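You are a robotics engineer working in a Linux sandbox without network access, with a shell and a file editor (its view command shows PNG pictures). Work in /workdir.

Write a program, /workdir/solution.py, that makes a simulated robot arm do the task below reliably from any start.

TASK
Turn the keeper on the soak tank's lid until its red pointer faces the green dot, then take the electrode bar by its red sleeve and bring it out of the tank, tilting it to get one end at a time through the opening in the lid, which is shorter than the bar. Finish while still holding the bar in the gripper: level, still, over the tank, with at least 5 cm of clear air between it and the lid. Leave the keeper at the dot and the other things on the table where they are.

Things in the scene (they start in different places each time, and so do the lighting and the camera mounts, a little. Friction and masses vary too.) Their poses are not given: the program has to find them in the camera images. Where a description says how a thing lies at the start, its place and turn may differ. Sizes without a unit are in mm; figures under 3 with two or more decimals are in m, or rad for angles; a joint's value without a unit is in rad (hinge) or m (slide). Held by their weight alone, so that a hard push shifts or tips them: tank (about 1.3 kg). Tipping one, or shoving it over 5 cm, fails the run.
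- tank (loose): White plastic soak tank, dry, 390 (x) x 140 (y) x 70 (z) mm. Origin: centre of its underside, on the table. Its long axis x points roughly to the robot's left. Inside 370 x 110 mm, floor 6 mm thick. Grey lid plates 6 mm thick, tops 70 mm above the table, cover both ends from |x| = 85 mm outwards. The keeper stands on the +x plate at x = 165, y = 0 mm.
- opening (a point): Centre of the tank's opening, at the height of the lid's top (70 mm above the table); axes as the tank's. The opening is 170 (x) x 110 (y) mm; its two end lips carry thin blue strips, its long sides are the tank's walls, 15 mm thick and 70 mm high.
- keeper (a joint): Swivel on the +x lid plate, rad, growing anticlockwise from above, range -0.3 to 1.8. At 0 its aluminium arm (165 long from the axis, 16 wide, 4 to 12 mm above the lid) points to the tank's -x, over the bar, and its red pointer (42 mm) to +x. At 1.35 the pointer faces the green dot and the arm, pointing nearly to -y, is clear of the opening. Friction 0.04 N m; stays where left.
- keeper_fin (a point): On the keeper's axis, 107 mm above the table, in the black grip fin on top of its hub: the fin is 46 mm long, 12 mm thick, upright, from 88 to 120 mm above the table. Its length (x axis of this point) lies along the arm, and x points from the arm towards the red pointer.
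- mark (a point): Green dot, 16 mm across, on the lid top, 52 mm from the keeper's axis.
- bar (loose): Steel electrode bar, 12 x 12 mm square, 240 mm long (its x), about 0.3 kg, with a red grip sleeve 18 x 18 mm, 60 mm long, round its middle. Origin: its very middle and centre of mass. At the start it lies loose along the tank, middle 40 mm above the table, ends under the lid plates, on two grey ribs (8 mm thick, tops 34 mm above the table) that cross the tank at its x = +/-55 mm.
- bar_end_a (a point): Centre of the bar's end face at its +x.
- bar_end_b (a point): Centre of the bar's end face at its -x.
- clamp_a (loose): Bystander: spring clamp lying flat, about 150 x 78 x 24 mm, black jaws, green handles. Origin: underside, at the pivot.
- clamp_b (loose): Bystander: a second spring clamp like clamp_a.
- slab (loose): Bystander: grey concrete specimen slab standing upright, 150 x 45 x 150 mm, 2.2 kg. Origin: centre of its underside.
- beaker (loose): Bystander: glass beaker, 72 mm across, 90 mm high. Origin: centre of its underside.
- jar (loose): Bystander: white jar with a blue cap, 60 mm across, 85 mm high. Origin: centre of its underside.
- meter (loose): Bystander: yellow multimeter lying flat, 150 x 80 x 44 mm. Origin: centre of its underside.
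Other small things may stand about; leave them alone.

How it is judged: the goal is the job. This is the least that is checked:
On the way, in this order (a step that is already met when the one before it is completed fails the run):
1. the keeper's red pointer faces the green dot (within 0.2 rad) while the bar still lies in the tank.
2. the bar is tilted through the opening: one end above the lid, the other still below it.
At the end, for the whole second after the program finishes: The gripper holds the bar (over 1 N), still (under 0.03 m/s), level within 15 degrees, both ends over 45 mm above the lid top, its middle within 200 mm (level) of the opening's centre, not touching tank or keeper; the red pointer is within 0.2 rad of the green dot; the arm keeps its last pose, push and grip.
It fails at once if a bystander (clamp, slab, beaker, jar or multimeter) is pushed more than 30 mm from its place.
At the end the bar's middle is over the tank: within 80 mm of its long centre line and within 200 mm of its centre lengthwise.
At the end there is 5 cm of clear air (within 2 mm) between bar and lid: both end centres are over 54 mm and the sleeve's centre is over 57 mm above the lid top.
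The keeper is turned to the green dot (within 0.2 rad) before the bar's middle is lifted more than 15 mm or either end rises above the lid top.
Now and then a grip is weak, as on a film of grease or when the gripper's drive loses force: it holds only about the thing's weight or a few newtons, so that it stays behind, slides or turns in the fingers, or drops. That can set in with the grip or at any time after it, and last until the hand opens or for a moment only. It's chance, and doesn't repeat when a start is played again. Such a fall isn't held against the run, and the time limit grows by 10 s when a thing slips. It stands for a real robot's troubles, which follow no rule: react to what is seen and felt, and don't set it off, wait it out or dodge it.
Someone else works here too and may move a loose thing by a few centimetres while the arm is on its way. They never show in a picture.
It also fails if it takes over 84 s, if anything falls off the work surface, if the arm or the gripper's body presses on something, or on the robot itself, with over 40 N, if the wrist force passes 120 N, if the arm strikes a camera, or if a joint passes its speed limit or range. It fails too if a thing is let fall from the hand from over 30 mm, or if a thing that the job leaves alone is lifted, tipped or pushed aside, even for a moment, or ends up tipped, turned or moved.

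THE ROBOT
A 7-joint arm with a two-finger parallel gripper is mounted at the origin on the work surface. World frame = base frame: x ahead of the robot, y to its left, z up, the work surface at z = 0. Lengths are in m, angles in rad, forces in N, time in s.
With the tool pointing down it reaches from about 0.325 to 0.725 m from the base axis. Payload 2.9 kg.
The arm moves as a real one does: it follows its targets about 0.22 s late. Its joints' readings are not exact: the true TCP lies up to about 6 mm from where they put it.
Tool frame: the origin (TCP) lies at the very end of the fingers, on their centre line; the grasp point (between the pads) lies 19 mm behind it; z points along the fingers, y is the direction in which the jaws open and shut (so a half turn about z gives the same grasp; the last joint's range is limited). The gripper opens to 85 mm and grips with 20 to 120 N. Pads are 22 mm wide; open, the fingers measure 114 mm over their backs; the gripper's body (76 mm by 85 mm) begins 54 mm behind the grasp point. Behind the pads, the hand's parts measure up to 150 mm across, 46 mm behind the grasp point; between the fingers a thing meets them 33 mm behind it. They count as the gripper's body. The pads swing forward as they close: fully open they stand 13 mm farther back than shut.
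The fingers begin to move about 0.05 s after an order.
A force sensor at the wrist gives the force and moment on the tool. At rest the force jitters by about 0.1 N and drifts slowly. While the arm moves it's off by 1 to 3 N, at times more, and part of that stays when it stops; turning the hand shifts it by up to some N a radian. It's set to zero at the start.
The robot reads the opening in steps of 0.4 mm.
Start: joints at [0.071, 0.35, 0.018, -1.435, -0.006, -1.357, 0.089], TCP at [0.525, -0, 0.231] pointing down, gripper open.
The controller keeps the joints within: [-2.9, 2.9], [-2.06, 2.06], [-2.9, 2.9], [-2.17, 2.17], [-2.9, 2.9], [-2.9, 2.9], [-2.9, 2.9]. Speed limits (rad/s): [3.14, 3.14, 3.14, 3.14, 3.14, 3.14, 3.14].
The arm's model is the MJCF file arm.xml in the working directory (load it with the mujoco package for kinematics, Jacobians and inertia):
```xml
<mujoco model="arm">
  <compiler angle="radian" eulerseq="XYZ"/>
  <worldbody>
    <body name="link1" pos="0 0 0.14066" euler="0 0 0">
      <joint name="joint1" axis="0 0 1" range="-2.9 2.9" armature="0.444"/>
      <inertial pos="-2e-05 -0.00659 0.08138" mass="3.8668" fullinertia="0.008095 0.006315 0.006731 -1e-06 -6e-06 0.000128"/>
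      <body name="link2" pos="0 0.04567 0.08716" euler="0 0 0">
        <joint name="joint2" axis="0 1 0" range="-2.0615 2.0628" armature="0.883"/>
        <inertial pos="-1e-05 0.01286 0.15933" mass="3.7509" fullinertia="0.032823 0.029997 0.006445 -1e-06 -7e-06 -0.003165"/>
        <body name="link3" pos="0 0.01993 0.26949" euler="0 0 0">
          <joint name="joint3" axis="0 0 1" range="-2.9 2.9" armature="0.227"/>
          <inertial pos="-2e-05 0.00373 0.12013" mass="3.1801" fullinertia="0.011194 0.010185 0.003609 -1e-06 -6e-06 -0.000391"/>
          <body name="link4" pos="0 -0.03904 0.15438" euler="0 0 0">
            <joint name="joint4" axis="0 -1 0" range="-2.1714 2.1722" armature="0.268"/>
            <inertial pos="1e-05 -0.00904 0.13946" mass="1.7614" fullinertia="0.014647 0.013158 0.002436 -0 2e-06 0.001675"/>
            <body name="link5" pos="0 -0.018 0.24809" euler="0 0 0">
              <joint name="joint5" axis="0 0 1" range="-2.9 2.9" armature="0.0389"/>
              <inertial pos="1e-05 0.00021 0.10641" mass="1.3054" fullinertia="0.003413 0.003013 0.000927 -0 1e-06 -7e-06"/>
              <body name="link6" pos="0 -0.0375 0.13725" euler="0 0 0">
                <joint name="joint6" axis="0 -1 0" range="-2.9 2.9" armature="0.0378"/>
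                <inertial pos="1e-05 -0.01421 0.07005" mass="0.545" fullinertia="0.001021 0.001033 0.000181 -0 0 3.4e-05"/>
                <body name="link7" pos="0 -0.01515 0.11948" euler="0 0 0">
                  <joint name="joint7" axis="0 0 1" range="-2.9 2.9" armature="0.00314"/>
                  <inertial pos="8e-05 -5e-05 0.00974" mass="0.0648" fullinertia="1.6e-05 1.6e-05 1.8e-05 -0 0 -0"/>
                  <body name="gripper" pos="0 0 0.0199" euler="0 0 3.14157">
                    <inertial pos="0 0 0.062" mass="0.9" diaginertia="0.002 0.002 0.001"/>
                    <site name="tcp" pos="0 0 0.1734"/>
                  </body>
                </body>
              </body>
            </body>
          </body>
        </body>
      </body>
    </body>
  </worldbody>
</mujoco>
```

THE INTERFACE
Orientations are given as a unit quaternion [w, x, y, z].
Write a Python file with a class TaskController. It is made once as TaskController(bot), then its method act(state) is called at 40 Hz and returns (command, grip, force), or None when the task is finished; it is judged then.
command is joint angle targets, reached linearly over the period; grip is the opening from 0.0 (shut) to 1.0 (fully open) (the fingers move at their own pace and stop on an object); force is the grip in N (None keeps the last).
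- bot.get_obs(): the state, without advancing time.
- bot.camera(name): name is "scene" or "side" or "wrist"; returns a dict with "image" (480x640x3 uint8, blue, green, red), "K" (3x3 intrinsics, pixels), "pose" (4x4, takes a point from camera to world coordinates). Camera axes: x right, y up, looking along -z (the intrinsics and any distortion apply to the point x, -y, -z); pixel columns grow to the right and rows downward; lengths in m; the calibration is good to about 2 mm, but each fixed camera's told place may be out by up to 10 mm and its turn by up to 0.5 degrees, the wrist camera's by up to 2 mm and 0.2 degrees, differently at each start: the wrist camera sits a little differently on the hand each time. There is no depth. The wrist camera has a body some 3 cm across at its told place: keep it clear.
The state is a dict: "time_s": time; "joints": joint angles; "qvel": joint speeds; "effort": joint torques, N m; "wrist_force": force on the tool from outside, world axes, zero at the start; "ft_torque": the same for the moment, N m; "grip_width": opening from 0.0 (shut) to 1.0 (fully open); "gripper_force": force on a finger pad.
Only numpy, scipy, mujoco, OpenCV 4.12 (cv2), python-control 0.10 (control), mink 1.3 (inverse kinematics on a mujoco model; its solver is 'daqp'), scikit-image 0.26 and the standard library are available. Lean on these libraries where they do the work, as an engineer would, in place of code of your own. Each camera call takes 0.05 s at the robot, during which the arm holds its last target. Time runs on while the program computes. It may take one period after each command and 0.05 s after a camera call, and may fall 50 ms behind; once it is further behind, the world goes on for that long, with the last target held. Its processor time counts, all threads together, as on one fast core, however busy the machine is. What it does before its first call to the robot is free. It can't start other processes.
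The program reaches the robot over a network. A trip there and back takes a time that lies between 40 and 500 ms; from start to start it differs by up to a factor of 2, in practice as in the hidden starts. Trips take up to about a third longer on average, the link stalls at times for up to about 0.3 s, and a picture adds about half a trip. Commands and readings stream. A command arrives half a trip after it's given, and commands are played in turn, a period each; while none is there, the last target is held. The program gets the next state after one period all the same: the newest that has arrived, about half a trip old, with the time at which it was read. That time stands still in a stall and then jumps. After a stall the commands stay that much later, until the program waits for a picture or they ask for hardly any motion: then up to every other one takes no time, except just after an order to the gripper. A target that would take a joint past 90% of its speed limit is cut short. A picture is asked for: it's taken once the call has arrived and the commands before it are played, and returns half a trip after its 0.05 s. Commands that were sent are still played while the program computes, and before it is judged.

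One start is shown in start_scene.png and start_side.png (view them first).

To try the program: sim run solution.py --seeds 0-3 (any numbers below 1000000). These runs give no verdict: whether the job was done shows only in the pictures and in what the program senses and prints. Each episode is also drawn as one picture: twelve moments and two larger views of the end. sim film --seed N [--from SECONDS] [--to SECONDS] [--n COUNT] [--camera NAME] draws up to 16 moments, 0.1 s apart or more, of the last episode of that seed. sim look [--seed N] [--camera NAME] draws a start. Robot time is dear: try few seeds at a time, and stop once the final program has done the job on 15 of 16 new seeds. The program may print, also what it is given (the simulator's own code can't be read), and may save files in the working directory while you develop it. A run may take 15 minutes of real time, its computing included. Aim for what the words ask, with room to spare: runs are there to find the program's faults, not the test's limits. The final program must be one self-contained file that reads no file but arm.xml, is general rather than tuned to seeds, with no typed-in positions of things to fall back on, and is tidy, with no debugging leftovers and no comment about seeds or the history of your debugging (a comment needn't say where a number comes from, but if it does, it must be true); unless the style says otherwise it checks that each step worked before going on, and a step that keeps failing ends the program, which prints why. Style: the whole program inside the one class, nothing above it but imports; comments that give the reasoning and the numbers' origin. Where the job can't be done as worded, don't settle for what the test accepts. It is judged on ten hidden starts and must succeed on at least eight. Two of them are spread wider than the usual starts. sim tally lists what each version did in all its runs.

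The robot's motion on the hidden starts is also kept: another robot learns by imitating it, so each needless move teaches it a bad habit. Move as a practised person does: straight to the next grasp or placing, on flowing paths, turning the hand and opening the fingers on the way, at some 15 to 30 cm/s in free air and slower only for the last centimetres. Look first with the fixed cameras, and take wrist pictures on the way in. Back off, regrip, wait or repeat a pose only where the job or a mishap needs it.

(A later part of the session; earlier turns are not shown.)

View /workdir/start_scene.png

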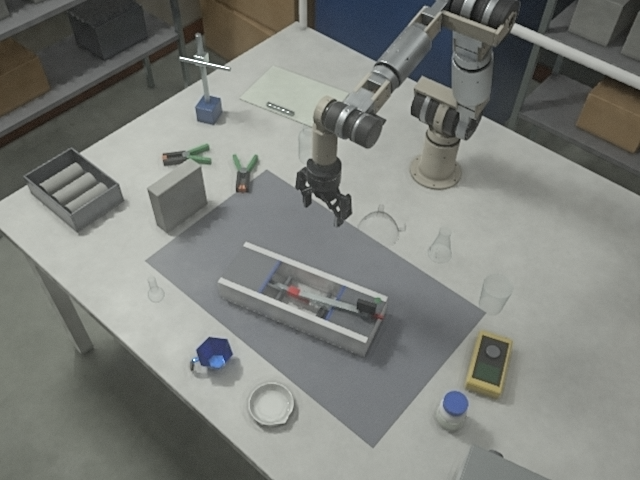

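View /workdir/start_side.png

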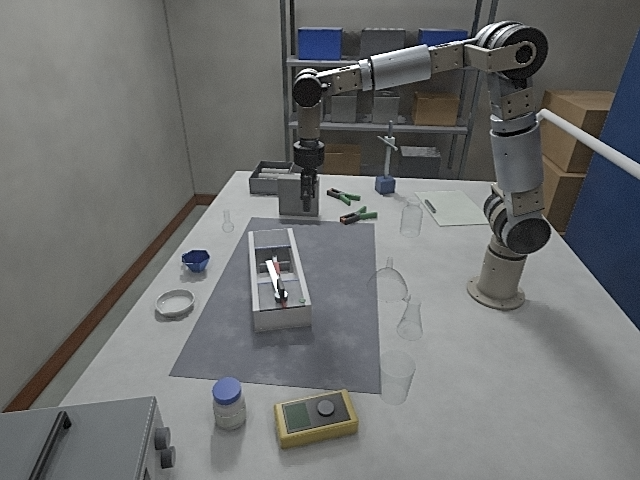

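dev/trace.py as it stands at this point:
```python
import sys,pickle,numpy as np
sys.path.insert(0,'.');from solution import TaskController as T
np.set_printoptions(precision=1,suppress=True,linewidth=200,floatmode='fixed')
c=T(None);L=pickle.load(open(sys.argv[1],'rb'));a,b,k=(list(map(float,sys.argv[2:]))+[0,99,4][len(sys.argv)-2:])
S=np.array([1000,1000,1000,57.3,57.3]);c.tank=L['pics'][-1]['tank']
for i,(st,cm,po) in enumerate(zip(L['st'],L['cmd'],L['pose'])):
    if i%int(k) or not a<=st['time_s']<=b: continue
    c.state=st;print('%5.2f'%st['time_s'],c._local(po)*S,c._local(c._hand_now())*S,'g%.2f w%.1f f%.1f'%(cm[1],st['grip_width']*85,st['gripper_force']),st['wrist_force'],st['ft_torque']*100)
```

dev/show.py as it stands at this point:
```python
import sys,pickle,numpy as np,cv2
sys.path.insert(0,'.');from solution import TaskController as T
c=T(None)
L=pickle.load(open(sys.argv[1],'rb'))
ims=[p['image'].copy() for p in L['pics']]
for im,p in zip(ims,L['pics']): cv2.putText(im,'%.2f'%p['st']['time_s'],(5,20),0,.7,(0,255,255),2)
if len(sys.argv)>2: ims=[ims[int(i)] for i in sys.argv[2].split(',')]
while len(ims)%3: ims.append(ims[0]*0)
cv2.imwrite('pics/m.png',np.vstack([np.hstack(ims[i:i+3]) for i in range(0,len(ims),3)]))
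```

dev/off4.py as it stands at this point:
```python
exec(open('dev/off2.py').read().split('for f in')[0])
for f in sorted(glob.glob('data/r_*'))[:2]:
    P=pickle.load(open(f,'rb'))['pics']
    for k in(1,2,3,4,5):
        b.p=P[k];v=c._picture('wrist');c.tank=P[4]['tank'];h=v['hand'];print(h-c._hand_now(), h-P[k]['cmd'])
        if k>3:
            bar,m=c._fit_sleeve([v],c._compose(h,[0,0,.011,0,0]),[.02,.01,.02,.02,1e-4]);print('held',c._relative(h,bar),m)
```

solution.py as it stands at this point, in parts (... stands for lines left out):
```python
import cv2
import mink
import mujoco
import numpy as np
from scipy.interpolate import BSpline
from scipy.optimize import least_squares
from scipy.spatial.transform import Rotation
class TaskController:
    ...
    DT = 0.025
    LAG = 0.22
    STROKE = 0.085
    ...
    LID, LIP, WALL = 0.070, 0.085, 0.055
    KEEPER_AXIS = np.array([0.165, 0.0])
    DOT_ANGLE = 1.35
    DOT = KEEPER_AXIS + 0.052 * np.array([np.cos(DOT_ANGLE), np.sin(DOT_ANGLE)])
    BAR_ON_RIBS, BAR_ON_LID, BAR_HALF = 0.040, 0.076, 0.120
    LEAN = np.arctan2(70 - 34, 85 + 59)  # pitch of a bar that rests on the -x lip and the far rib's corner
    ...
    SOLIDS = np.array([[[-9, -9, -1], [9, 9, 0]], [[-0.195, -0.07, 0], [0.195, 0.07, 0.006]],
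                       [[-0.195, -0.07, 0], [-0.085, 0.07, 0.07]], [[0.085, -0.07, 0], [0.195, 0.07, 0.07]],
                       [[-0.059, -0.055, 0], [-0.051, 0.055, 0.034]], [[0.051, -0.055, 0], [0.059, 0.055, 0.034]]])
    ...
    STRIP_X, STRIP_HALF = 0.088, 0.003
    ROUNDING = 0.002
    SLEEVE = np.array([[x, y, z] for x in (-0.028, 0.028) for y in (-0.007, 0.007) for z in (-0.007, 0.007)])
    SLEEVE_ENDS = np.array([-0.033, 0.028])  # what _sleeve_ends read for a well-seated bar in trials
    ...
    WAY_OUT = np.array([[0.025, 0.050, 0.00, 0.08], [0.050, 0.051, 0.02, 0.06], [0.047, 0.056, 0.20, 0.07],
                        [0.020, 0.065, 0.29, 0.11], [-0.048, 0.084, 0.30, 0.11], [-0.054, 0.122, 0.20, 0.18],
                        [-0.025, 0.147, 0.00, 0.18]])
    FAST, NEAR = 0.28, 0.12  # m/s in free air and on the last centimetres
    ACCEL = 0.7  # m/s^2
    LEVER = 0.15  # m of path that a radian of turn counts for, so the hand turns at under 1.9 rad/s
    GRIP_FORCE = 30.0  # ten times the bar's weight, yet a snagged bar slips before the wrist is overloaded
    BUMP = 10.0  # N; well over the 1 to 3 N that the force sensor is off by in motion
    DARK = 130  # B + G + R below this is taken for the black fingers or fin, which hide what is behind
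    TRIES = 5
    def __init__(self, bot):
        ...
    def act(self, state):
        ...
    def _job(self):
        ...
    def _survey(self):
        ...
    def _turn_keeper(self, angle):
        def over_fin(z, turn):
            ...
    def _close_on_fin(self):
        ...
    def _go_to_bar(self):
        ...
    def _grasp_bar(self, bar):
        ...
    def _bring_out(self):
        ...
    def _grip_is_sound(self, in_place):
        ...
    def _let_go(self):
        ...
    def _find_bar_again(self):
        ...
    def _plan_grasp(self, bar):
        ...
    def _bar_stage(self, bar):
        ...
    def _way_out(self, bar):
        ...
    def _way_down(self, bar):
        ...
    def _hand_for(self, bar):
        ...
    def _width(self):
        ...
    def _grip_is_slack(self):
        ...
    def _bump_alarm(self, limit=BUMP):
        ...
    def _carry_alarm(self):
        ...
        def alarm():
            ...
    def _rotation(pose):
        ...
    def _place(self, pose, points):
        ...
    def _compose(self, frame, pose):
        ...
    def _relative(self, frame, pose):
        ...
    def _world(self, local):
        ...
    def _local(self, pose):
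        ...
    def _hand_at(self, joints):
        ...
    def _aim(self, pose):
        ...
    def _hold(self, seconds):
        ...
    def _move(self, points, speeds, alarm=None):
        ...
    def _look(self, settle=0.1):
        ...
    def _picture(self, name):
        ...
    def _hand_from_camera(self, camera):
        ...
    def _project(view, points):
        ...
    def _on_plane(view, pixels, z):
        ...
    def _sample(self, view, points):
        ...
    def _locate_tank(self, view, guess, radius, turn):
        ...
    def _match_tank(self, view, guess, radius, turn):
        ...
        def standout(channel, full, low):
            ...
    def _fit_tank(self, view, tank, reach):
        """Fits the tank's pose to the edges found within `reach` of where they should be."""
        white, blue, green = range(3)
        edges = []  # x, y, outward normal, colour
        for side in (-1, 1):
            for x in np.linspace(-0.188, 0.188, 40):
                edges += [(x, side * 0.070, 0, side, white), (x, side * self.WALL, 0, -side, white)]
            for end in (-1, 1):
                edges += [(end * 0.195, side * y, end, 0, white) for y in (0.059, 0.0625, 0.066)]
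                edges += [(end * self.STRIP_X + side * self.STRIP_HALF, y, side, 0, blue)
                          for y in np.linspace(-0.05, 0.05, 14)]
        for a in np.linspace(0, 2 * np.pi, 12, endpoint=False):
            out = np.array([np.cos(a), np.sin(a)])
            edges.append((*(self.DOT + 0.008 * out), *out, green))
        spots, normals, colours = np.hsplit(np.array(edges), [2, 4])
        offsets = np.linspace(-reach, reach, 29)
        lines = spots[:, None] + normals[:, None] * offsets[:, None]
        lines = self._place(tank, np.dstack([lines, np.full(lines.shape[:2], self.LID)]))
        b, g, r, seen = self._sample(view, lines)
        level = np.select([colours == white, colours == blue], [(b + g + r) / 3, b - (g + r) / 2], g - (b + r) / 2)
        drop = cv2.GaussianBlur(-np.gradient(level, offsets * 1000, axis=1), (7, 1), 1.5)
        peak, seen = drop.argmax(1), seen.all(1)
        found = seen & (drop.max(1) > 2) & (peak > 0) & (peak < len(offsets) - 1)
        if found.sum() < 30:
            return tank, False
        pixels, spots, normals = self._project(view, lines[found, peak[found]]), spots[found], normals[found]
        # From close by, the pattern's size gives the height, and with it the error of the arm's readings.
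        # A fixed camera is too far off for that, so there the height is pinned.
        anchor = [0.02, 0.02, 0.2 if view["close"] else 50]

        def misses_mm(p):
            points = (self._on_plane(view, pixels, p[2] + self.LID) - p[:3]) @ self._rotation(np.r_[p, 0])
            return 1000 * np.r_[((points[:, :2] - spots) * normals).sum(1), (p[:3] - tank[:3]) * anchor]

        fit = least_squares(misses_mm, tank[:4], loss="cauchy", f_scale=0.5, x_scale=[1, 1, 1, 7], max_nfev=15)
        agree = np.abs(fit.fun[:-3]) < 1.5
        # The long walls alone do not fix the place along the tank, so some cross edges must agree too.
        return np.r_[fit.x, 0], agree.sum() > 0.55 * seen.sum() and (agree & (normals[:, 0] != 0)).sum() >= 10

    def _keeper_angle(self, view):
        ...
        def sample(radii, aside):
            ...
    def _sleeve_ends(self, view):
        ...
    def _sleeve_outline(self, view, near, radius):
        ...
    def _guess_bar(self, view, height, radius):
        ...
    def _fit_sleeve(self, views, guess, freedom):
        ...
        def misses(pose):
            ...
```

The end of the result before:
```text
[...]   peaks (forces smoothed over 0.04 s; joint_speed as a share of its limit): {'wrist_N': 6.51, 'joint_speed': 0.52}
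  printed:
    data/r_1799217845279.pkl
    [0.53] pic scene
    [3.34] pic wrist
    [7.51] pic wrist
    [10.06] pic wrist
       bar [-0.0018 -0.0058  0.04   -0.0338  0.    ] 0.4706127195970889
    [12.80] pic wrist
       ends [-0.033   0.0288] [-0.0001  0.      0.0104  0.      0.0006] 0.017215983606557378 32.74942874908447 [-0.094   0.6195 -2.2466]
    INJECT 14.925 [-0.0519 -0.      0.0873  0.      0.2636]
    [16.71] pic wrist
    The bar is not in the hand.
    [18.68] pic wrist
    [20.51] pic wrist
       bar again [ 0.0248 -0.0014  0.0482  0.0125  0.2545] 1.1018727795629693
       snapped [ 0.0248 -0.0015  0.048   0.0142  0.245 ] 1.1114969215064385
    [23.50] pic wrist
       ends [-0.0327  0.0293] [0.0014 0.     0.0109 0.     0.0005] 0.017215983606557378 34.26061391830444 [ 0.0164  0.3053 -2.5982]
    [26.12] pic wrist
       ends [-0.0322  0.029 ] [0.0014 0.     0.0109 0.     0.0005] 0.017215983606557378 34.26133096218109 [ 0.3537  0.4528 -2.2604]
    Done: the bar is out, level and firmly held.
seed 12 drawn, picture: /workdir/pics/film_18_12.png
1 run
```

```bash
cd /workdir; f=data/r_1799217549545.pkl; python dev/trace.py $f 12.8 15.6 3; echo; python dev/trace.py $f 19.6 24 3; echo; python dev/trace.py $f 29 32.5 3; python - <<'E'
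import pickle,numpy as np
L=pickle.load(open('data/r_1799217549545.pkl','rb'))
v=np.array([s['qvel'] for s in L['st']]);t=np.array([s['time_s'] for s in L['st']]);i=np.argsort(-abs(v).max(1))[:5];print(t[i],v[i].round(2))
F=np.array([np.linalg.norm(s['wrist_force']) for s in L['st']]);i=np.argsort(-F)[:5];print(t[i],F[i])
q=np.array([c[0] for c in L['cmd']]);d=abs(np.diff(q,axis=0)).max(1)*40;i=np.argsort(-d)[:5];print(t[i],d[i])
E
python dev/show.py $f 5,6,7,8,9,10,11,12,13
```

View /workdir/pics/m.png

```text


[1.6417 1.6167 1.6    1.6    1.7417] [[ 0.39  0.07  0.   -0.02  0.    0.1   1.53]
 [ 0.39  0.07  0.   -0.03  0.    0.1   1.52]
 [ 0.39  0.06  0.   -0.03 -0.    0.1   1.51]
 [ 0.39  0.06  0.   -0.03 -0.    0.1   1.51]
 [ 0.39  0.1   0.   -0.   -0.    0.1   1.51]]
[15.35   15.3333 15.1083 15.1083 15.1083] [47.25423545 47.15902439 47.11930036 47.11930036 47.11930036]
[0.875  0.9    0.925  0.7917 0.95  ] [1.53780541 1.53709976 1.53627549 1.53564665 1.53534888]
Traceback (most recent call last):
  File "/workdir/dev/trace.py", line 8, in <module>
    c.state=st;print('%5.2f'%st['time_s'],c._local(po)*S,c._local(c._hand_now())*S,'g%.2f w%.1f f%.1f'%(cm[1],st['grip_width']*85,st['gripper_force']),st['wrist_force'],st['ft_torque']*100)
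                                                                  ^^^^^^^^^^^
AttributeError: 'TaskController' object has no attribute '_hand_now'. Did you mean: '_hand_for'?
Traceback (most recent call last):
  File "/workdir/dev/trace.py", line 8, in <module>
    c.state=st;print('%5.2f'%st['time_s'],c._local(po)*S,c._local(c._hand_now())*S,'g%.2f w%.1f f%.1f'%(cm[1],st['grip_width']*85,st['gripper_force']),st['wrist_force'],st['ft_torque']*100)
                                                                  ^^^^^^^^^^^
AttributeError: 'TaskController' object has no attribute '_hand_now'. Did you mean: '_hand_for'?
Traceback (most recent call last):
  File "/workdir/dev/trace.py", line 8, in <module>
    c.state=st;print('%5.2f'%st['time_s'],c._local(po)*S,c._local(c._hand_now())*S,'g%.2f w%.1f f%.1f'%(cm[1],st['grip_width']*85,st['gripper_force']),st['wrist_force'],st['ft_torque']*100)
                                                                  ^^^^^^^^^^^
AttributeError: 'TaskController' object has no attribute '_hand_now'. Did you mean: '_hand_for'?
```

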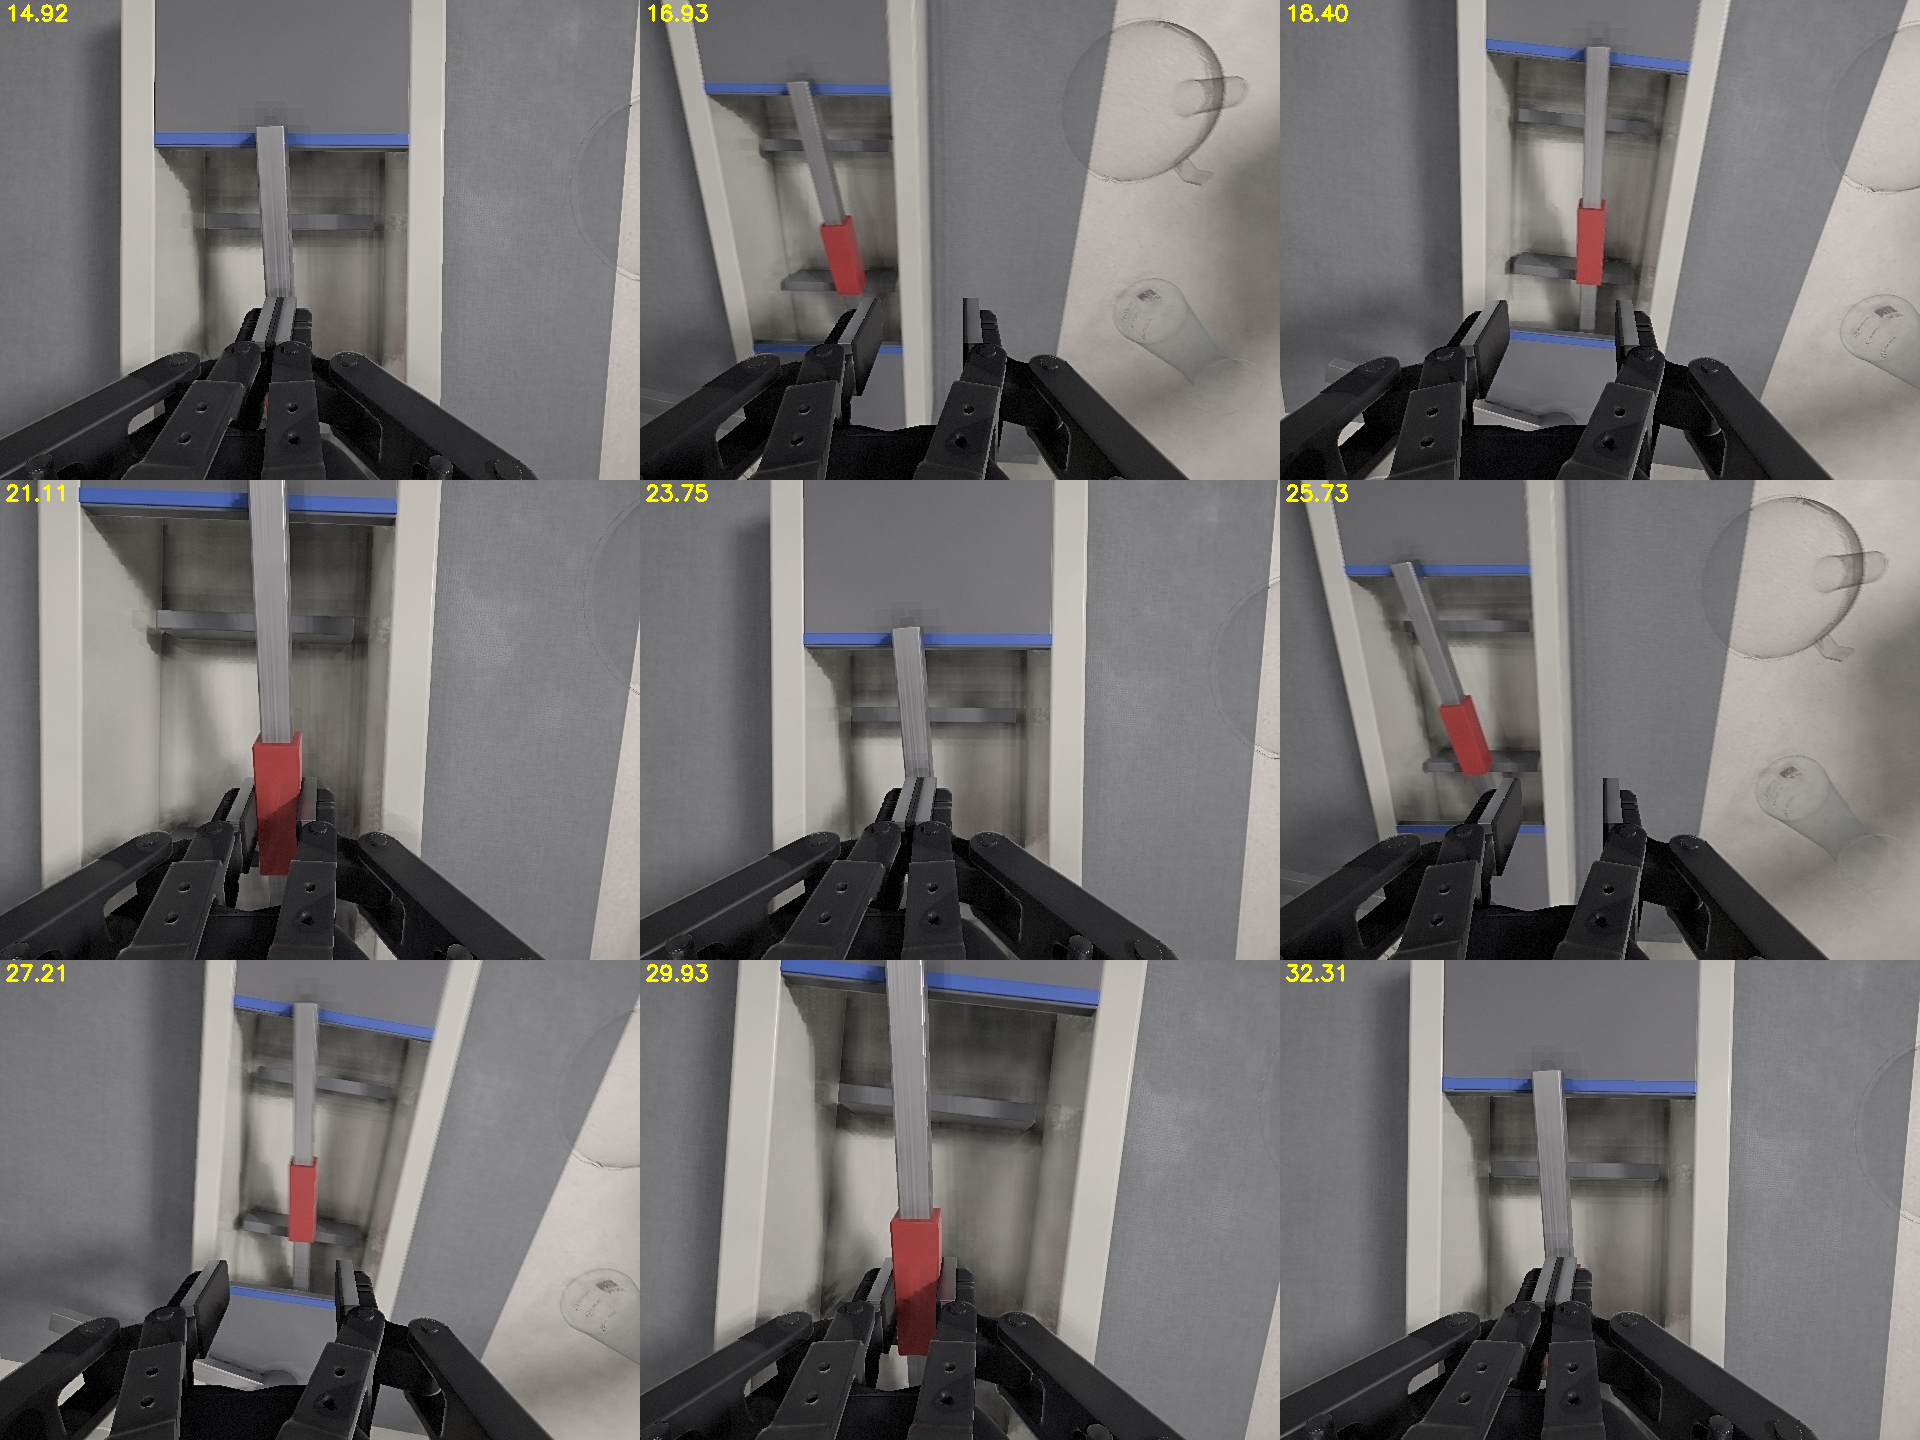

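```bash
cd /workdir; sed -i "s/c._hand_now()/c._hand_at(st['joints'])/" dev/trace.py; f=data/r_1799217549545.pkl; python dev/trace.py $f 12.8 15.8 3; echo; python dev/trace.py $f 20 24 3; echo; python dev/trace.py $f 29.2 32.5 3;echo; python dev/trace.py data/r_1799217456059.pkl 23 25.5 3
```

```text
12.80 [-6.8  6.0 56.8  0.2 16.2] [32.2  5.5 42.6  0.2  5.9] g0.00 w17.2 f33.8 [-0.1  0.8 -3.7] [18.7 -2.1 -0.8]
12.87 [-14.4   6.0  59.0   0.2  16.5] [32.5  5.9 43.4  0.3  7.4] g0.00 w17.2 f33.8 [-0.2  0.9 -3.6] [18.8  3.0 -0.6]
12.94 [-22.2   6.0  61.3   0.2  16.7] [32.6  6.3 44.5  0.5  9.0] g0.26 w17.2 f33.8 [-0.8  0.4 -3.5] [21.4  1.7 -0.1]
13.03 [-30.1   5.9  63.5   0.2  16.8] [30.5  6.5 46.1  0.7 10.8] g0.26 w17.2 f33.8 [-0.5  0.0 -3.6] [31.8  2.3 -0.8]
13.11 [-38.0   5.9  65.8   0.2  16.9] [25.7  6.3 47.8  0.6 12.2] g0.26 w17.2 f33.8 [-1.5  0.2 -2.9] [28.2  3.8  0.2]
13.11 [-45.7   5.9  68.7   0.2  16.8] [25.7  6.3 47.8  0.6 12.2] g0.26 w17.2 f33.8 [-1.5  0.2 -2.9] [28.2  3.8  0.2]
13.24 [-53.3   5.9  72.4   0.2  16.6] [16.2  4.8 51.6  0.6 14.2] g0.26 w17.2 f33.8 [-1.8  1.0 -2.7] [32.6  5.1 -0.8]
13.30 [-60.4   5.9  77.3   0.2  16.2] [11.5  3.9 52.8  0.6 14.8] g0.00 w17.2 f33.8 [-0.2  1.4 -3.0] [43.1 -5.4  2.7]
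13.41 [-64.3   5.8  81.6   0.2  15.8] [-1.3  5.3 53.8  0.5 15.8] g0.00 w20.7 f0.0 [-1.0  0.5 -1.0] [16.4  4.0 -1.3]
13.48 [-61.5   5.8  80.3   0.2  15.8] [-9.7  4.7 56.8  0.3 16.2] g0.00 w22.1 f0.0 [-0.8 -0.2  0.4] [17.3 -0.1  0.5]
13.57 [-55.4   5.8  77.6   0.2  15.8] [-18.0   5.0  59.4   0.2  16.5] g0.00 w22.1 f0.0 [-0.9  0.2  0.7] [18.6  1.1 -0.5]
13.64 [-45.8   5.7  73.4   0.2  15.8] [-25.4   5.2  61.8   0.2  16.7] g0.00 w22.1 f0.0 [-0.9  0.6 -0.2] [19.4  0.8 -0.6]
13.68 [-32.9   5.6  67.7   0.3  15.8] [-29.5   5.4  63.2   0.2  16.7] g0.00 w22.1 f0.0 [-0.9  0.8 -0.2] [19.2  1.5 -0.2]
13.78 [-20.0   5.4  62.0   0.4  15.8] [-38.8   5.7  66.5   0.2  16.8] g0.00 w22.1 f0.0 [-0.6  1.9  0.1] [19.8  1.3 -1.3]
13.86 [-10.5   5.3  57.8   0.4  15.8] [-47.6   5.5  70.4   0.2  16.7] g0.00 w16.2 f0.0 [-0.1  1.1 -0.6] [19.7  1.9 -0.9]
13.93 [-4.3  5.3 55.1  0.4 15.8] [-55.7   4.6  75.2   0.3  16.6] g0.00 w4.9 f0.0 [-0.4  0.8  0.4] [14.5 -0.5  1.0]
14.01 [-1.5  5.3 53.9  0.5 15.8] [-62.6   4.4  78.6  -0.1  16.3] g0.00 w0.0 f0.0 [-0.2  1.5  1.5] [16.9  1.3  0.9]
14.07 [-1.3  5.3 53.8  0.5 15.8] [-68.1   5.0  79.8  -0.6  16.3] g0.00 w0.0 f0.0 [-1.3 -0.6  0.8] [ 4.8  2.4 -0.9]
14.15 [-1.3  5.3 53.8  0.5 15.8] [-66.3   5.7  79.4  -0.6  16.2] g0.00 w0.0 f0.0 [-1.4 -1.0 -1.0] [ 8.3  3.8 -1.1]
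14.16 [-1.3  5.3 53.8  0.5 15.8] [-65.6   5.8  79.4  -0.6  16.2] g0.00 w0.0 f0.0 [-1.8 -1.0 -0.7] [ 8.9  7.3 -1.5]
14.23 [-1.3  5.3 53.8  0.5 15.8] [-55.1   6.4  77.6  -0.3  15.9] g0.00 w0.0 f0.0 [-0.3 -0.5  0.9] [ 8.3  0.5 -0.2]
14.96 [-1.3  5.3 53.8  0.5 15.8] [-16.7   0.2  65.5   0.4  17.0] g0.42 w-0.0 f22.6 [ -5.7 -12.8  44.8] [-442.3   76.8  -33.1]
15.03 [-1.3  5.3 53.8  0.5 15.8] [-16.7   0.2  65.5   0.4  17.0] g0.42 w-0.0 f22.7 [ -6.0 -12.8  44.9] [-442.5   79.3  -33.9]
15.11 [-1.3  5.3 53.8  0.5 15.8] [-16.7   0.2  65.5   0.4  17.0] g0.42 w-0.0 f22.7 [ -6.0 -12.9  44.9] [-442.3   79.9  -33.2]
15.11 [-1.3  5.3 54.6  0.5 15.7] [-16.7   0.2  65.5   0.4  17.0] g0.42 w-0.0 f22.7 [ -6.0 -12.9  44.9] [-442.3   79.9  -33.2]
15.11 [-1.3  5.3 58.6  0.5 15.0] [-16.7   0.2  65.5   0.4  17.0] g0.42 w-0.0 f22.7 [ -6.0 -12.9  44.9] [-442.3   79.9  -33.2]
15.33 [-1.3  5.6 66.1  0.5 13.8] [-16.7   0.2  65.5   0.4  17.0] g0.42 w-0.0 f22.7 [ -6.0 -12.9  45.0] [-443.3   81.2  -32.6]
15.38 [-1.1  6.7 77.0  0.4 12.0] [-16.7  -0.8  65.6  -0.2  17.0] g0.42 w5.6 f20.1 [  2.0 -11.8  38.2] [-401.8  -60.2    1.7]
15.50 [-0.6  9.3 91.3  0.4  9.7] [-13.3   1.4  61.3   0.5  16.7] g0.42 w23.2 f2.1 [-1.1 -4.6  2.6] [-79.1  19.7  -2.5]
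15.57 [  0.5  14.9 108.3   0.4   7.0] [-3.4  2.6 56.9  0.2 15.7] g0.42 w33.0 f0.0 [-0.8  0.8 -0.1] [15.3 -1.2  0.8]
15.64 [  2.0  23.3 123.7   0.4   4.6] [ 5.0  4.1 55.7  1.0 15.6] g0.42 w35.8 f0.0 [0.9 2.7 1.8] [25.3  1.8 -0.1]
15.72 [  4.0  34.2 136.1   0.3   2.8] [ 5.1  4.9 54.8  1.0 15.6] g0.42 w35.8 f0.0 [-0.6 -0.2  0.8] [12.2  1.7  0.3]
15.76 [  6.5  47.5 146.0   0.3   1.4] [ 3.9  5.0 54.5  0.9 15.6] g0.42 w35.8 f0.0 [-0.7 -0.0  0.3] [16.4  1.3  0.2]
15.79 [  9.3  62.3 153.0   0.2   0.5] [ 2.9  5.0 54.4  0.8 15.6] g0.42 w35.8 f0.0 [-0.4  0.1  0.5] [15.8  2.0  0.6]

20.10 [24.0 11.4 43.7  2.5 14.0] [24.5 11.0 39.2  2.4 14.0] g0.00 w34.1 f0.0 [-0.6  0.4 -0.7] [14.9  1.5  0.2]
20.18 [24.0 11.4 46.5  2.5 14.0] [22.5 10.7 38.0  2.2 14.0] g0.00 w21.8 f0.0 [-0.5  0.4  0.3] [15.0  1.6  0.4]
20.26 [24.0 11.4 46.7  2.5 14.0] [22.1 10.2 37.9  2.7 14.0] g0.00 w17.2 f33.6 [-0.9  1.2  4.5] [-0.5  8.6 -2.1]
20.33 [24.0 11.4 46.7  2.5 14.0] [22.3 10.2 37.9  2.6 14.1] g0.00 w17.2 f33.5 [-0.4  0.9  3.4] [ 2.2 -1.4  2.9]
20.41 [24.0 11.4 46.7  2.5 14.0] [22.3 10.2 37.8  2.5 14.0] g0.00 w17.2 f33.6 [-0.5  1.0  3.5] [ 7.6 -3.5  4.4]
20.48 [24.0 11.4 46.7  2.5 14.0] [22.3 10.2 37.6  2.5 14.0] g0.00 w17.2 f33.9 [0.3 1.3 3.4] [  8.2 -12.3   6.1]
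21.16 [23.0 10.3 47.6  2.2 14.3] [23.5 12.4 45.6  2.4 14.1] g0.00 w17.6 f17.8 [-1.0  0.1 -1.1] [12.2 16.4 -3.0]
21.23 [19.6  7.3 50.2  1.6 15.0] [23.6 12.0 46.0  2.4 14.1] g0.00 w17.6 f17.8 [-1.3  0.4 -1.3] [13.6 16.6 -3.7]
21.31 [13.4  4.3 53.7  0.9 15.7] [23.6 11.8 46.3  2.4 14.1] g0.00 w17.6 f17.8 [-0.8  0.3 -1.4] [14.5 15.8 -2.6]
21.38 [ 6.4  2.3 56.9  0.5 16.2] [23.7 11.6 46.4  2.4 14.1] g0.00 w17.6 f17.8 [-1.2  0.2 -1.4] [14.8 16.0 -3.4]
21.46 [-1.1  1.0 59.7  0.2 16.5] [23.7 11.5 46.5  2.4 14.1] g0.00 w17.6 f17.8 [-1.2  0.2 -1.4] [14.5 16.6 -4.0]
21.54 [-8.8  0.3 62.2  0.1 16.8] [23.7 11.5 46.6  2.4 14.0] g0.00 w17.6 f17.8 [-1.2  0.4 -1.5] [13.8 18.5 -4.8]
21.61 [-16.6   0.1  64.6   0.0  16.9] [23.7 11.3 46.7  2.4 14.0] g0.00 w17.6 f17.8 [-1.1  0.5 -1.6] [17.7 14.9 -3.5]
21.68 [-24.4   0.1  66.9   0.0  16.9] [23.7 11.1 47.5  2.3 14.1] g0.00 w17.2 f17.8 [-1.8  0.6 -1.9] [19.0 18.0 -4.2]
21.76 [-32.1   0.0  69.8   0.0  16.9] [23.4  9.8 49.8  1.9 14.3] g0.00 w17.2 f17.8 [-1.9  0.8 -1.7] [25.0 21.1 -5.3]
21.82 [-39.6   0.0  73.5   0.0  16.7] [22.4  7.8 52.6  1.7 14.7] g0.00 w17.2 f17.8 [-2.5  0.7 -1.0] [24.6 14.1 -2.5]
21.92 [-46.7   0.0  78.4   0.0  16.3] [17.9  4.5 56.9  1.4 15.3] g0.00 w17.2 f17.8 [-0.9  4.7  0.3] [44.0 19.6 -3.3]
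21.99 [-52.5   0.0  85.3   0.0  15.5] [ 9.9  2.4 59.2  1.1 15.8] g0.00 w17.2 f17.8 [-1.9  2.4  0.7] [36.7 14.9 -2.1]
22.07 [-55.4   0.0  93.7   0.0  14.3] [ 3.3  1.5 60.3  1.2 16.2] g0.00 w17.2 f18.7 [-1.8  3.0  0.7] [42.5 20.0 -2.8]
22.12 [-54.7   0.0 102.7   0.0  12.5] [-2.4  1.0 60.8  0.8 16.5] g0.00 w17.2 f18.0 [-3.1  1.8  1.0] [39.9 23.9 -3.7]
22.22 [-50.6   0.0 112.0   0.0   9.9] [-11.4  -0.8  62.0   0.5  16.7] g0.00 w16.9 f17.7 [-2.0  1.3 -0.2] [42.3 18.6 -4.5]
22.29 [-46.6   0.0 117.5   0.0   8.0] [-19.7  -1.8  65.0   0.3  16.8] g0.00 w11.2 f9.5 [-2.5  1.1 -0.3] [23.7 -4.5 12.9]
22.29 [-45.3  -0.1 114.9   0.0   8.4] [-19.7  -1.8  65.0   0.3  16.8] g0.00 w11.2 f9.5 [-2.5  1.1 -0.3] [23.7 -4.5 12.9]
22.45 [-42.5  -0.3 109.4   0.1   9.3] [-36.8  -1.0  72.4   0.1  16.7] g0.00 w6.0 f0.0 [-0.8  0.1 -1.3] [11.6  6.2 -2.0]
22.48 [-38.1  -0.6 100.8   0.1  10.8] [-40.6  -1.5  74.7   0.2  16.6] g0.00 w1.1 f0.0 [-0.8  0.3 -1.1] [14.3  0.8 -0.2]
22.56 [-32.2  -1.0  89.2   0.2  12.7] [-47.8  -1.7  80.7   0.2  16.2] g0.00 w0.0 f0.0 [ 0.6  0.8 -0.1] [18.4 -0.7 -0.4]
22.68 [-26.7  -1.4  78.6   0.3  14.5] [-56.1   1.5  90.1   0.1  14.7] g0.00 w0.0 f0.0 [-1.7 -0.7 -1.2] [13.5  5.5 -2.2]
22.75 [-22.8  -1.6  71.1   0.3  15.8] [-57.9   2.4  97.7  -0.0  13.0] g0.00 w0.0 f0.0 [-1.9 -0.5 -1.8] [13.4  1.5 -0.1]
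22.78 [-20.5  -1.8  66.5   0.3  16.6] [-58.0   2.3 101.4  -0.1  12.2] g0.00 w0.0 f0.0 [-0.6  0.1  0.1] [13.8  2.2  0.3]
22.86 [-19.7  -1.8  65.0   0.3  16.8] [-58.8   1.6 108.5  -0.5  10.6] g0.00 w0.0 f0.0 [-0.1 -1.3  0.9] [ 4.0 -2.9 -0.2]
22.98 [-19.7  -1.8  65.0   0.3  16.8] [-54.0   1.1 111.0  -0.4   9.6] g0.00 w0.0 f0.0 [0.6 0.7 0.9] [ 6.5 -3.4  0.9]
23.04 [-19.7  -1.8  65.0   0.3  16.8] [-49.0   1.3 110.6  -0.5   9.7] g0.00 w0.0 f0.0 [-1.8  1.2  2.3] [ 6.7  4.7 -0.9]
23.09 [-19.7  -1.8  65.0   0.3  16.8] [-45.2  -0.0 107.7  -0.5  10.2] g0.00 w0.0 f0.0 [-0.1 -0.1  0.9] [8.6 2.3 0.3]
23.17 [-19.7  -1.8  65.0   0.3  16.8] [-39.0  -2.9 101.1  -0.5  11.4] g0.42 w0.0 f0.0 [-0.4  1.5  0.6] [13.7 -4.7  1.4]
23.82 [-19.7  -1.8  65.0   0.3  16.8] [-19.3  -2.5  67.1   0.3  16.8] g0.42 w-0.0 f3.7 [-1.4  2.0  7.4] [ 1.8 11.9 -3.5]
23.90 [-19.7  -1.8  65.0   0.3  16.8] [-19.3  -2.5  67.1   0.3  16.8] g0.42 w-0.0 f3.8 [-1.4  1.9  7.8] [ 1.5 12.8 -3.3]
23.98 [-19.7  -1.8  65.0   0.3  16.8] [-19.3  -2.5  67.1   0.3  16.8] g0.42 w-0.0 f3.9 [-1.3  2.0  7.8] [ 1.0 13.3 -3.9]

29.26 [23.6 -3.0 46.4  5.9 14.0] [23.8 -3.5 37.1  6.0 14.0] g0.00 w17.2 f35.2 [-0.4  0.7  3.0] [4.7 0.3 1.2]
29.33 [23.6 -3.0 46.4  5.9 14.0] [23.8 -3.5 37.1  6.0 14.0] g0.00 w17.2 f35.2 [-0.6  0.7  3.0] [ 2.7 -0.6  0.4]
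29.98 [22.9 -2.7 47.2  5.3 14.3] [23.3 -2.0 45.0  6.0 14.1] g0.00 w17.2 f34.4 [-0.6  0.8 -3.1] [33.2  4.9 -0.2]
30.04 [20.0 -1.9 49.8  3.8 14.9] [23.4 -2.3 45.5  5.9 14.1] g0.00 w17.2 f34.4 [-0.7  0.7 -3.6] [32.2  5.0  1.0]
30.11 [14.4 -1.0 53.2  2.2 15.7] [23.4 -2.5 45.8  5.9 14.1] g0.00 w17.2 f34.4 [-0.8  0.9 -3.6] [32.6  5.0  0.5]
30.13 [ 7.6 -0.4 56.3  1.1 16.2] [23.4 -2.6 45.9  5.9 14.1] g0.00 w17.2 f34.4 [-0.8  0.7 -3.4] [32.4  4.7 -0.8]
30.21 [ 0.3 -0.1 59.2  0.5 16.5] [23.3 -2.8 46.1  5.9 14.1] g0.00 w17.2 f34.4 [-0.8  0.7 -3.8] [31.6  4.7 -1.8]
30.35 [-7.4  0.1 61.7  0.1 16.7] [23.4 -2.9 46.3  5.9 14.1] g0.00 w17.2 f34.4 [-0.7  0.6 -3.8] [33.6  2.6  0.1]
30.42 [-15.2   0.2  64.0  -0.0  16.9] [23.2 -2.8 46.6  5.8 14.1] g0.00 w17.2 f31.3 [-0.8  1.0 -2.7] [26.4  5.1 -0.5]
30.49 [-23.0   0.2  66.4  -0.0  16.9] [22.8 -2.4 47.4  5.4 14.2] g0.00 w17.2 f24.8 [-0.3  1.4 -2.4] [29.2 -5.2  4.0]
30.57 [-30.7   0.2  69.3  -0.0  16.9] [21.2 -1.5 49.2  4.3 14.6] g0.00 w17.2 f23.6 [-0.6  2.4 -1.9] [40.4  2.4  1.8]
30.64 [-38.2   0.2  73.0  -0.0  16.7] [17.9 -1.2 51.6  3.6 15.1] g0.00 w17.2 f22.2 [-0.1  2.9 -1.3] [45.4  3.2  2.9]
30.71 [-45.3   0.2  78.0  -0.0  16.2] [13.2 -0.9 54.1  2.6 15.5] g0.00 w17.2 f21.0 [-0.1  2.0 -0.6] [44.6  3.4  2.1]
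30.78 [-51.0   0.2  85.0  -0.0  15.4] [ 7.2 -0.9 57.0  1.7 16.0] g0.00 w17.2 f19.6 [-1.3  2.1 -1.6] [41.4 12.0  2.5]
30.86 [-53.1   0.2  90.4  -0.0  14.7] [ 1.1 -1.7 60.0  0.9 16.3] g0.00 w17.2 f20.1 [-1.6  2.2 -0.2] [41.3 13.9  0.1]
30.94 [-50.3   0.1  88.8   0.0  14.8] [-6.2 -3.0 63.4  0.3 16.5] g0.00 w16.5 f22.0 [-0.6  2.4 -1.0] [48.6  5.3  1.1]
31.02 [-44.0  -0.1  85.3   0.1  14.9] [-13.7  -2.7  65.5   0.1  16.6] g0.00 w15.8 f22.0 [ 0.5  1.9 -0.4] [51.9 -6.4  3.3]
31.09 [-34.4  -0.4  79.9   0.3  15.2] [-21.9  -1.7  67.7   0.0  16.7] g0.00 w9.5 f21.3 [-0.5  2.4 -1.0] [43.0  2.1  0.1]
31.16 [-21.8  -0.9  72.8   0.5  15.6] [-29.3  -1.3  70.5  -0.0  16.7] g0.00 w2.5 f0.0 [-1.4  1.7  1.1] [21.3  1.3 -0.5]
31.25 [-11.0  -1.3  66.8   0.7  15.9] [-39.7  -1.1  75.3   0.1  16.7] g0.00 w0.0 f0.0 [-0.6  0.6 -0.4] [16.7  0.6  0.0]
31.32 [-3.7 -1.5 62.7  0.9 16.1] [-45.7  -1.0  80.1   0.0  16.2] g0.00 w0.0 f0.0 [0.3 0.4 0.3] [17.1  0.4 -0.0]
31.39 [ 0.3 -1.7 60.4  0.9 16.2] [-51.9  -0.7  85.1  -0.2  15.7] g0.00 w0.0 f0.0 [-0.7  0.8  0.4] [16.0  1.2 -0.3]
31.47 [ 1.1 -1.7 60.0  0.9 16.3] [-58.2  -0.0  87.2  -0.7  15.5] g0.00 w0.0 f0.0 [-0.2 -0.9  0.3] [ 3.0 -1.3  1.1]
31.52 [ 1.1 -1.7 60.0  0.9 16.3] [-58.7   0.5  87.3  -0.9  15.5] g0.00 w0.0 f0.0 [ 0.7 -0.7  0.4] [  5.4 -10.1   1.4]
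31.60 [ 1.1 -1.7 60.0  0.9 16.3] [-51.8   0.7  86.8  -0.7  15.4] g0.00 w0.0 f0.0 [-0.7 -0.0  2.0] [ 9.4 -3.4  1.0]
31.68 [ 1.1 -1.7 60.0  0.9 16.3] [-38.4   1.4  81.7  -0.2  15.3] g0.00 w0.0 f0.0 [-1.2  0.5  0.2] [16.1  4.7 -0.5]
32.34 [ 1.1 -1.7 60.0  0.9 16.3] [-5.2 -3.6 66.2  0.8 17.0] g0.42 w0.0 f12.0 [-8.5 -1.5 25.3] [-145.9  140.4  -36.1]
32.42 [ 1.1 -1.7 60.0  0.9 16.3] [-5.2 -3.6 66.2  0.8 17.0] g0.42 w0.0 f12.0 [-8.7 -1.4 25.5] [-145.8  141.4  -36.7]
32.45 [ 1.1 -1.7 60.0  0.9 16.3] [-5.2 -3.6 66.2  0.8 17.0] g0.42 w0.0 f12.0 [-8.7 -1.5 25.4] [-148.0  141.9  -36.3]

23.05 [21.0  2.4 39.3  0.2 -0.0] [20.8  2.0 30.9  0.1 -0.0] g0.00 w47.1 f0.0 [0.8 0.4 0.1] [-0.3  2.2 -2.6]
23.12 [21.0  2.4 39.3  0.2 -0.0] [21.1  2.1 30.2  0.2 -0.0] g0.00 w42.2 f0.0 [0.8 0.2 0.2] [-0.8  1.0 -4.4]
23.22 [21.0  2.4 39.3  0.2 -0.0] [21.2  2.2 29.8  0.2 -0.0] g0.00 w28.8 f0.0 [ 0.7  0.1 -0.0] [-1.3  2.3 -3.5]
24.11 [20.4  2.1 39.2  0.1 -0.0] [20.6  4.1 38.0  0.2  0.1] g0.00 w17.6 f6.2 [ 0.4  0.3 -0.5] [ 1.2 11.8 -3.5]
24.18 [17.4  0.9 39.1  0.1 -0.0] [20.8  3.6 38.5  0.2  0.1] g0.00 w17.6 f6.5 [ 0.3  0.4 -0.9] [ 1.8 13.1 -2.9]
24.30 [15.5  0.1 36.6  0.0 -0.0] [20.9  3.2 38.9  0.2  0.1] g0.00 w17.6 f6.5 [ 0.4  0.2 -0.5] [ 2.3 13.0 -2.8]
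24.38 [14.8 -0.1 31.9  0.0 -0.0] [21.0  3.0 39.1  0.2  0.1] g0.00 w17.6 f6.5 [ 0.2  0.2 -0.6] [ 1.2 13.1 -2.9]
24.41 [14.8 -0.2 30.2  0.0 -0.0] [21.0  3.0 39.1  0.2  0.0] g0.00 w17.6 f6.5 [ 0.1  0.2 -0.5] [ 1.2 12.8 -3.2]
24.41 [14.8 -0.2 30.2  0.0 -0.0] [21.0  3.0 39.1  0.2  0.0] g0.00 w17.6 f6.5 [ 0.1  0.2 -0.5] [ 1.2 12.8 -3.2]
24.48 [14.8 -0.2 30.2  0.0 -0.0] [21.0  2.9 39.2  0.2  0.0] g0.00 w17.6 f6.5 [ 0.0  0.2 -0.6] [ 2.2 13.3 -2.5]
24.56 [14.8 -0.2 30.2  0.0 -0.0] [21.0  2.8 39.3  0.2  0.0] g0.00 w17.6 f6.5 [ 0.2  0.4 -0.6] [ 2.0 13.4 -2.8]
24.76 [14.8 -0.2 30.2  0.0 -0.0] [21.1  2.8 39.3  0.2  0.0] g0.42 w17.6 f6.5 [ 0.1  0.3 -0.6] [ 2.8 12.9 -2.5]
24.83 [14.8 -0.2 30.2  0.0 -0.0] [21.1  2.7 39.3  0.2  0.0] g0.42 w17.6 f6.5 [ 0.2  0.2 -0.5] [ 2.0 13.2 -3.0]
24.88 [14.8 -0.2 30.2  0.0 -0.0] [21.1  2.6 39.4  0.2  0.0] g0.42 w17.6 f6.5 [ 0.3  0.4 -0.5] [ 3.0 13.8 -4.3]
24.94 [14.8 -0.2 31.0  0.0 -0.0] [20.6  2.0 39.6  0.3  0.0] g0.42 w17.6 f6.4 [ 0.3  1.1 -0.2] [12.3  9.6 -2.4]
25.02 [14.8 -0.1 35.4  0.0 -0.0] [18.8  0.7 39.7  0.2 -0.0] g0.42 w17.6 f6.5 [-0.2  0.9  0.3] [11.9 13.0 -3.9]
25.10 [14.8  0.1 43.5  0.0 -0.0] [17.6 -1.3 38.8  0.2 -0.1] g0.42 w17.6 f6.8 [0.5 0.7 0.5] [ 4.9 13.7 -2.6]
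25.18 [14.9  1.0 55.4  0.0 -0.0] [16.7 -2.0 36.6  0.1 -0.1] g0.42 w17.6 f7.3 [-0.5  0.7  0.2] [ 5.8 17.0 -2.5]
25.27 [15.0  3.0 70.9  0.0 -0.0] [16.1 -2.5 34.3  0.1 -0.1] g0.42 w18.3 f0.0 [-0.1  0.4 -0.1] [ 3.6  8.6 -3.2]
25.35 [15.2  7.3 89.8  0.0 -0.0] [15.6 -2.8 33.2  0.0 -0.1] g0.42 w28.5 f0.0 [ 0.6  0.1 -0.3] [-1.3  2.9 -3.3]
25.43 [ 15.6  14.5 108.9   0.0  -0.0] [15.3 -2.8 32.5  0.0 -0.1] g0.42 w35.8 f0.0 [0.9 0.3 0.2] [ 0.1  2.5 -1.7]
25.50 [ 16.1  24.4 125.2   0.0  -0.0] [15.1 -2.3 31.9  0.0 -0.1] g0.42 w35.8 f0.0 [ 0.7 -0.0  0.6] [-0.7  3.2 -3.1]
```

```bash
cd /workdir; cat > dev/off8.py <<'E'
exec(open('dev/off2.py').read().split('for f in')[0])
import solution,inspect,io,contextlib
src=inspect.getsource(solution).replace("        # The long walls alone","        self.q=(agree.sum()/seen.sum(),(agree & (normals[:, 0] != 0)).sum(),seen.sum())\n        # The long walls alone")
ns={};exec(src,ns);c=ns['TaskController'](b);R=[]
for f in sorted(glob.glob('data/r_*')):
    P=pickle.load(open(f,'rb'))['pics']
    for k in range(1,len(P)):
        b.p=P[k];v=c._picture(P[k]['name']);c.tank=P[k]['tank'];t0=c.tank.copy()
        with contextlib.redirect_stdout(io.StringIO()): g=c._locate_tank(v,c.tank,.07,.3)
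        R.append((round(c.q[0],2),int(c.q[1]),int(c.q[2]),bool(g),f[-10:],k,(c.tank-t0).round(4).tolist()))
for r in sorted(R)[:8]+sorted(R,key=lambda r:r[1])[:8]: print(r)
E
python dev/off8.py; python dev/show.py data/r_1799217375678.pkl 4,5,6
```

View /workdir/pics/m.png

```text
(np.float64(0.46), 50, 158, False, '375678.pkl', 6, [0.0, 0.0, 0.0, 0.0, 0.0])
(np.float64(0.83), 32, 147, True, '845279.pkl', 9, [0.0002, 0.001, 0.0003, -0.0003, 0.0])
(np.float64(0.85), 25, 141, True, '845279.pkl', 5, [0.0004, -0.0, 0.0002, -0.0013, 0.0])
(np.float64(0.85), 30, 125, True, '147597.pkl', 5, [-0.0, 0.0005, 0.0004, -0.0021, 0.0])
(np.float64(0.85), 48, 166, True, '845279.pkl', 7, [-0.0002, 0.0002, 0.0003, -0.0012, 0.0])
(np.float64(0.86), 34, 116, True, '147597.pkl', 2, [-0.0001, -0.0, 0.0004, 0.0004, 0.0])
(np.float64(0.86), 39, 169, True, '148610.pkl', 7, [-0.0003, 0.0001, -0.001, 0.0013, 0.0])
(np.float64(0.88), 26, 130, True, '375678.pkl', 8, [-0.0001, 0.0006, 0.0, -0.0009, 0.0])
(np.float64(0.96), 13, 71, True, '549545.pkl', 16, [-0.0, -0.0011, -0.0011, -0.0001, 0.0])
(np.float64(0.99), 14, 70, True, '456059.pkl', 5, [-0.0, -0.0011, -0.0002, 0.0012, 0.0])
(np.float64(1.0), 14, 57, True, '456059.pkl', 8, [-0.0006, -0.0009, -0.0007, 0.0014, 0.0])
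(np.float64(0.98), 14, 59, True, '456059.pkl', 11, [-0.0006, -0.0005, -0.0005, 0.0005, 0.0])
(np.float64(0.94), 16, 78, True, '549545.pkl', 8, [0.0001, -0.0016, -0.001, -0.0002, 0.0])
(np.float64(0.96), 18, 74, True, '549545.pkl', 12, [-0.0003, -0.0014, -0.0012, -0.0009, 0.0])
(np.float64(0.91), 23, 120, True, '096914.pkl', 5, [-0.0002, 0.0006, 0.0002, 0.0009, 0.0])
(np.float64(0.9), 23, 93, True, '148610.pkl', 9, [-0.0003, -0.0003, -0.0007, 0.0007, 0.0])
```

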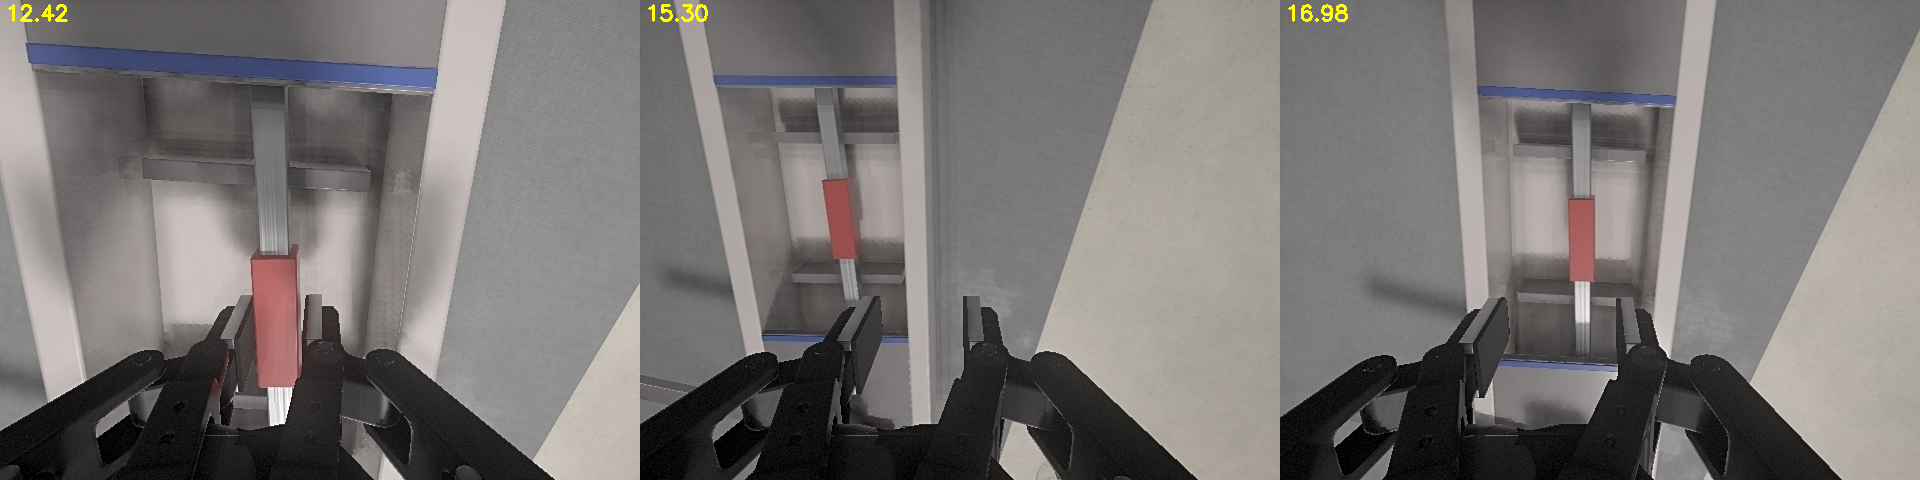

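```bash
cd /workdir; cat > dev/off9.py <<'E'
exec(open('dev/off2.py').read().split('for f in')[0])
import io,contextlib
rng=np.random.default_rng(0);n=bad=wrong=0;T0=time.process_time()
for f in sorted(glob.glob('data/r_*')):
    P=pickle.load(open(f,'rb'))['pics']
    for k in range(1,len(P)):
        if P[k]['name']!='wrist': continue
        b.p=P[k];v=c._picture('wrist');t0=P[min(k+1,len(P)-1)]['tank']
        for j in range(4):
            g0=t0+np.r_[rng.uniform(-.045,.045,2),rng.uniform(-.002,.006),rng.uniform(-.2,.2),0];c.tank=g0
            with contextlib.redirect_stdout(io.StringIO()): g=c._locate_tank(v,g0,.07,.3)
            n+=1;e=c.tank-t0
            if not g: bad+=1;print('miss',f[-10:],k,c._match_tank(v,g0,.07,.3)-t0)
            elif abs(e[:3]).max()>.004 or abs(e[3])>.02: wrong+=1;print('wrong',f[-10:],k,e)
print(n,bad,wrong,(time.process_time()-T0)/n)
E
python dev/off9.py
```

```text
wrong 147597.pkl 4 [ 0.0043 -0.0001 -0.0053 -0.0046  0.    ]
miss 148610.pkl 9 [-0.0069  0.0009 -0.0008  0.0028  0.    ]
miss 456059.pkl 5 [-0.0006  0.0038  0.0044 -0.0139  0.    ]
miss 456059.pkl 8 [0.0008 0.0028 0.0046 0.0258 0.    ]
miss 456059.pkl 8 [-0.0017  0.0036  0.003   0.0026  0.    ]
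wrong 456059.pkl 9 [-0.0073  0.0026  0.0107 -0.0003  0.    ]
wrong 549545.pkl 14 [-0.0064  0.0006  0.0089 -0.0006  0.    ]
miss 845279.pkl 4 [-0.0063  0.0029  0.0001  0.0061  0.    ]
364 5 3 0.04279003607967033
```

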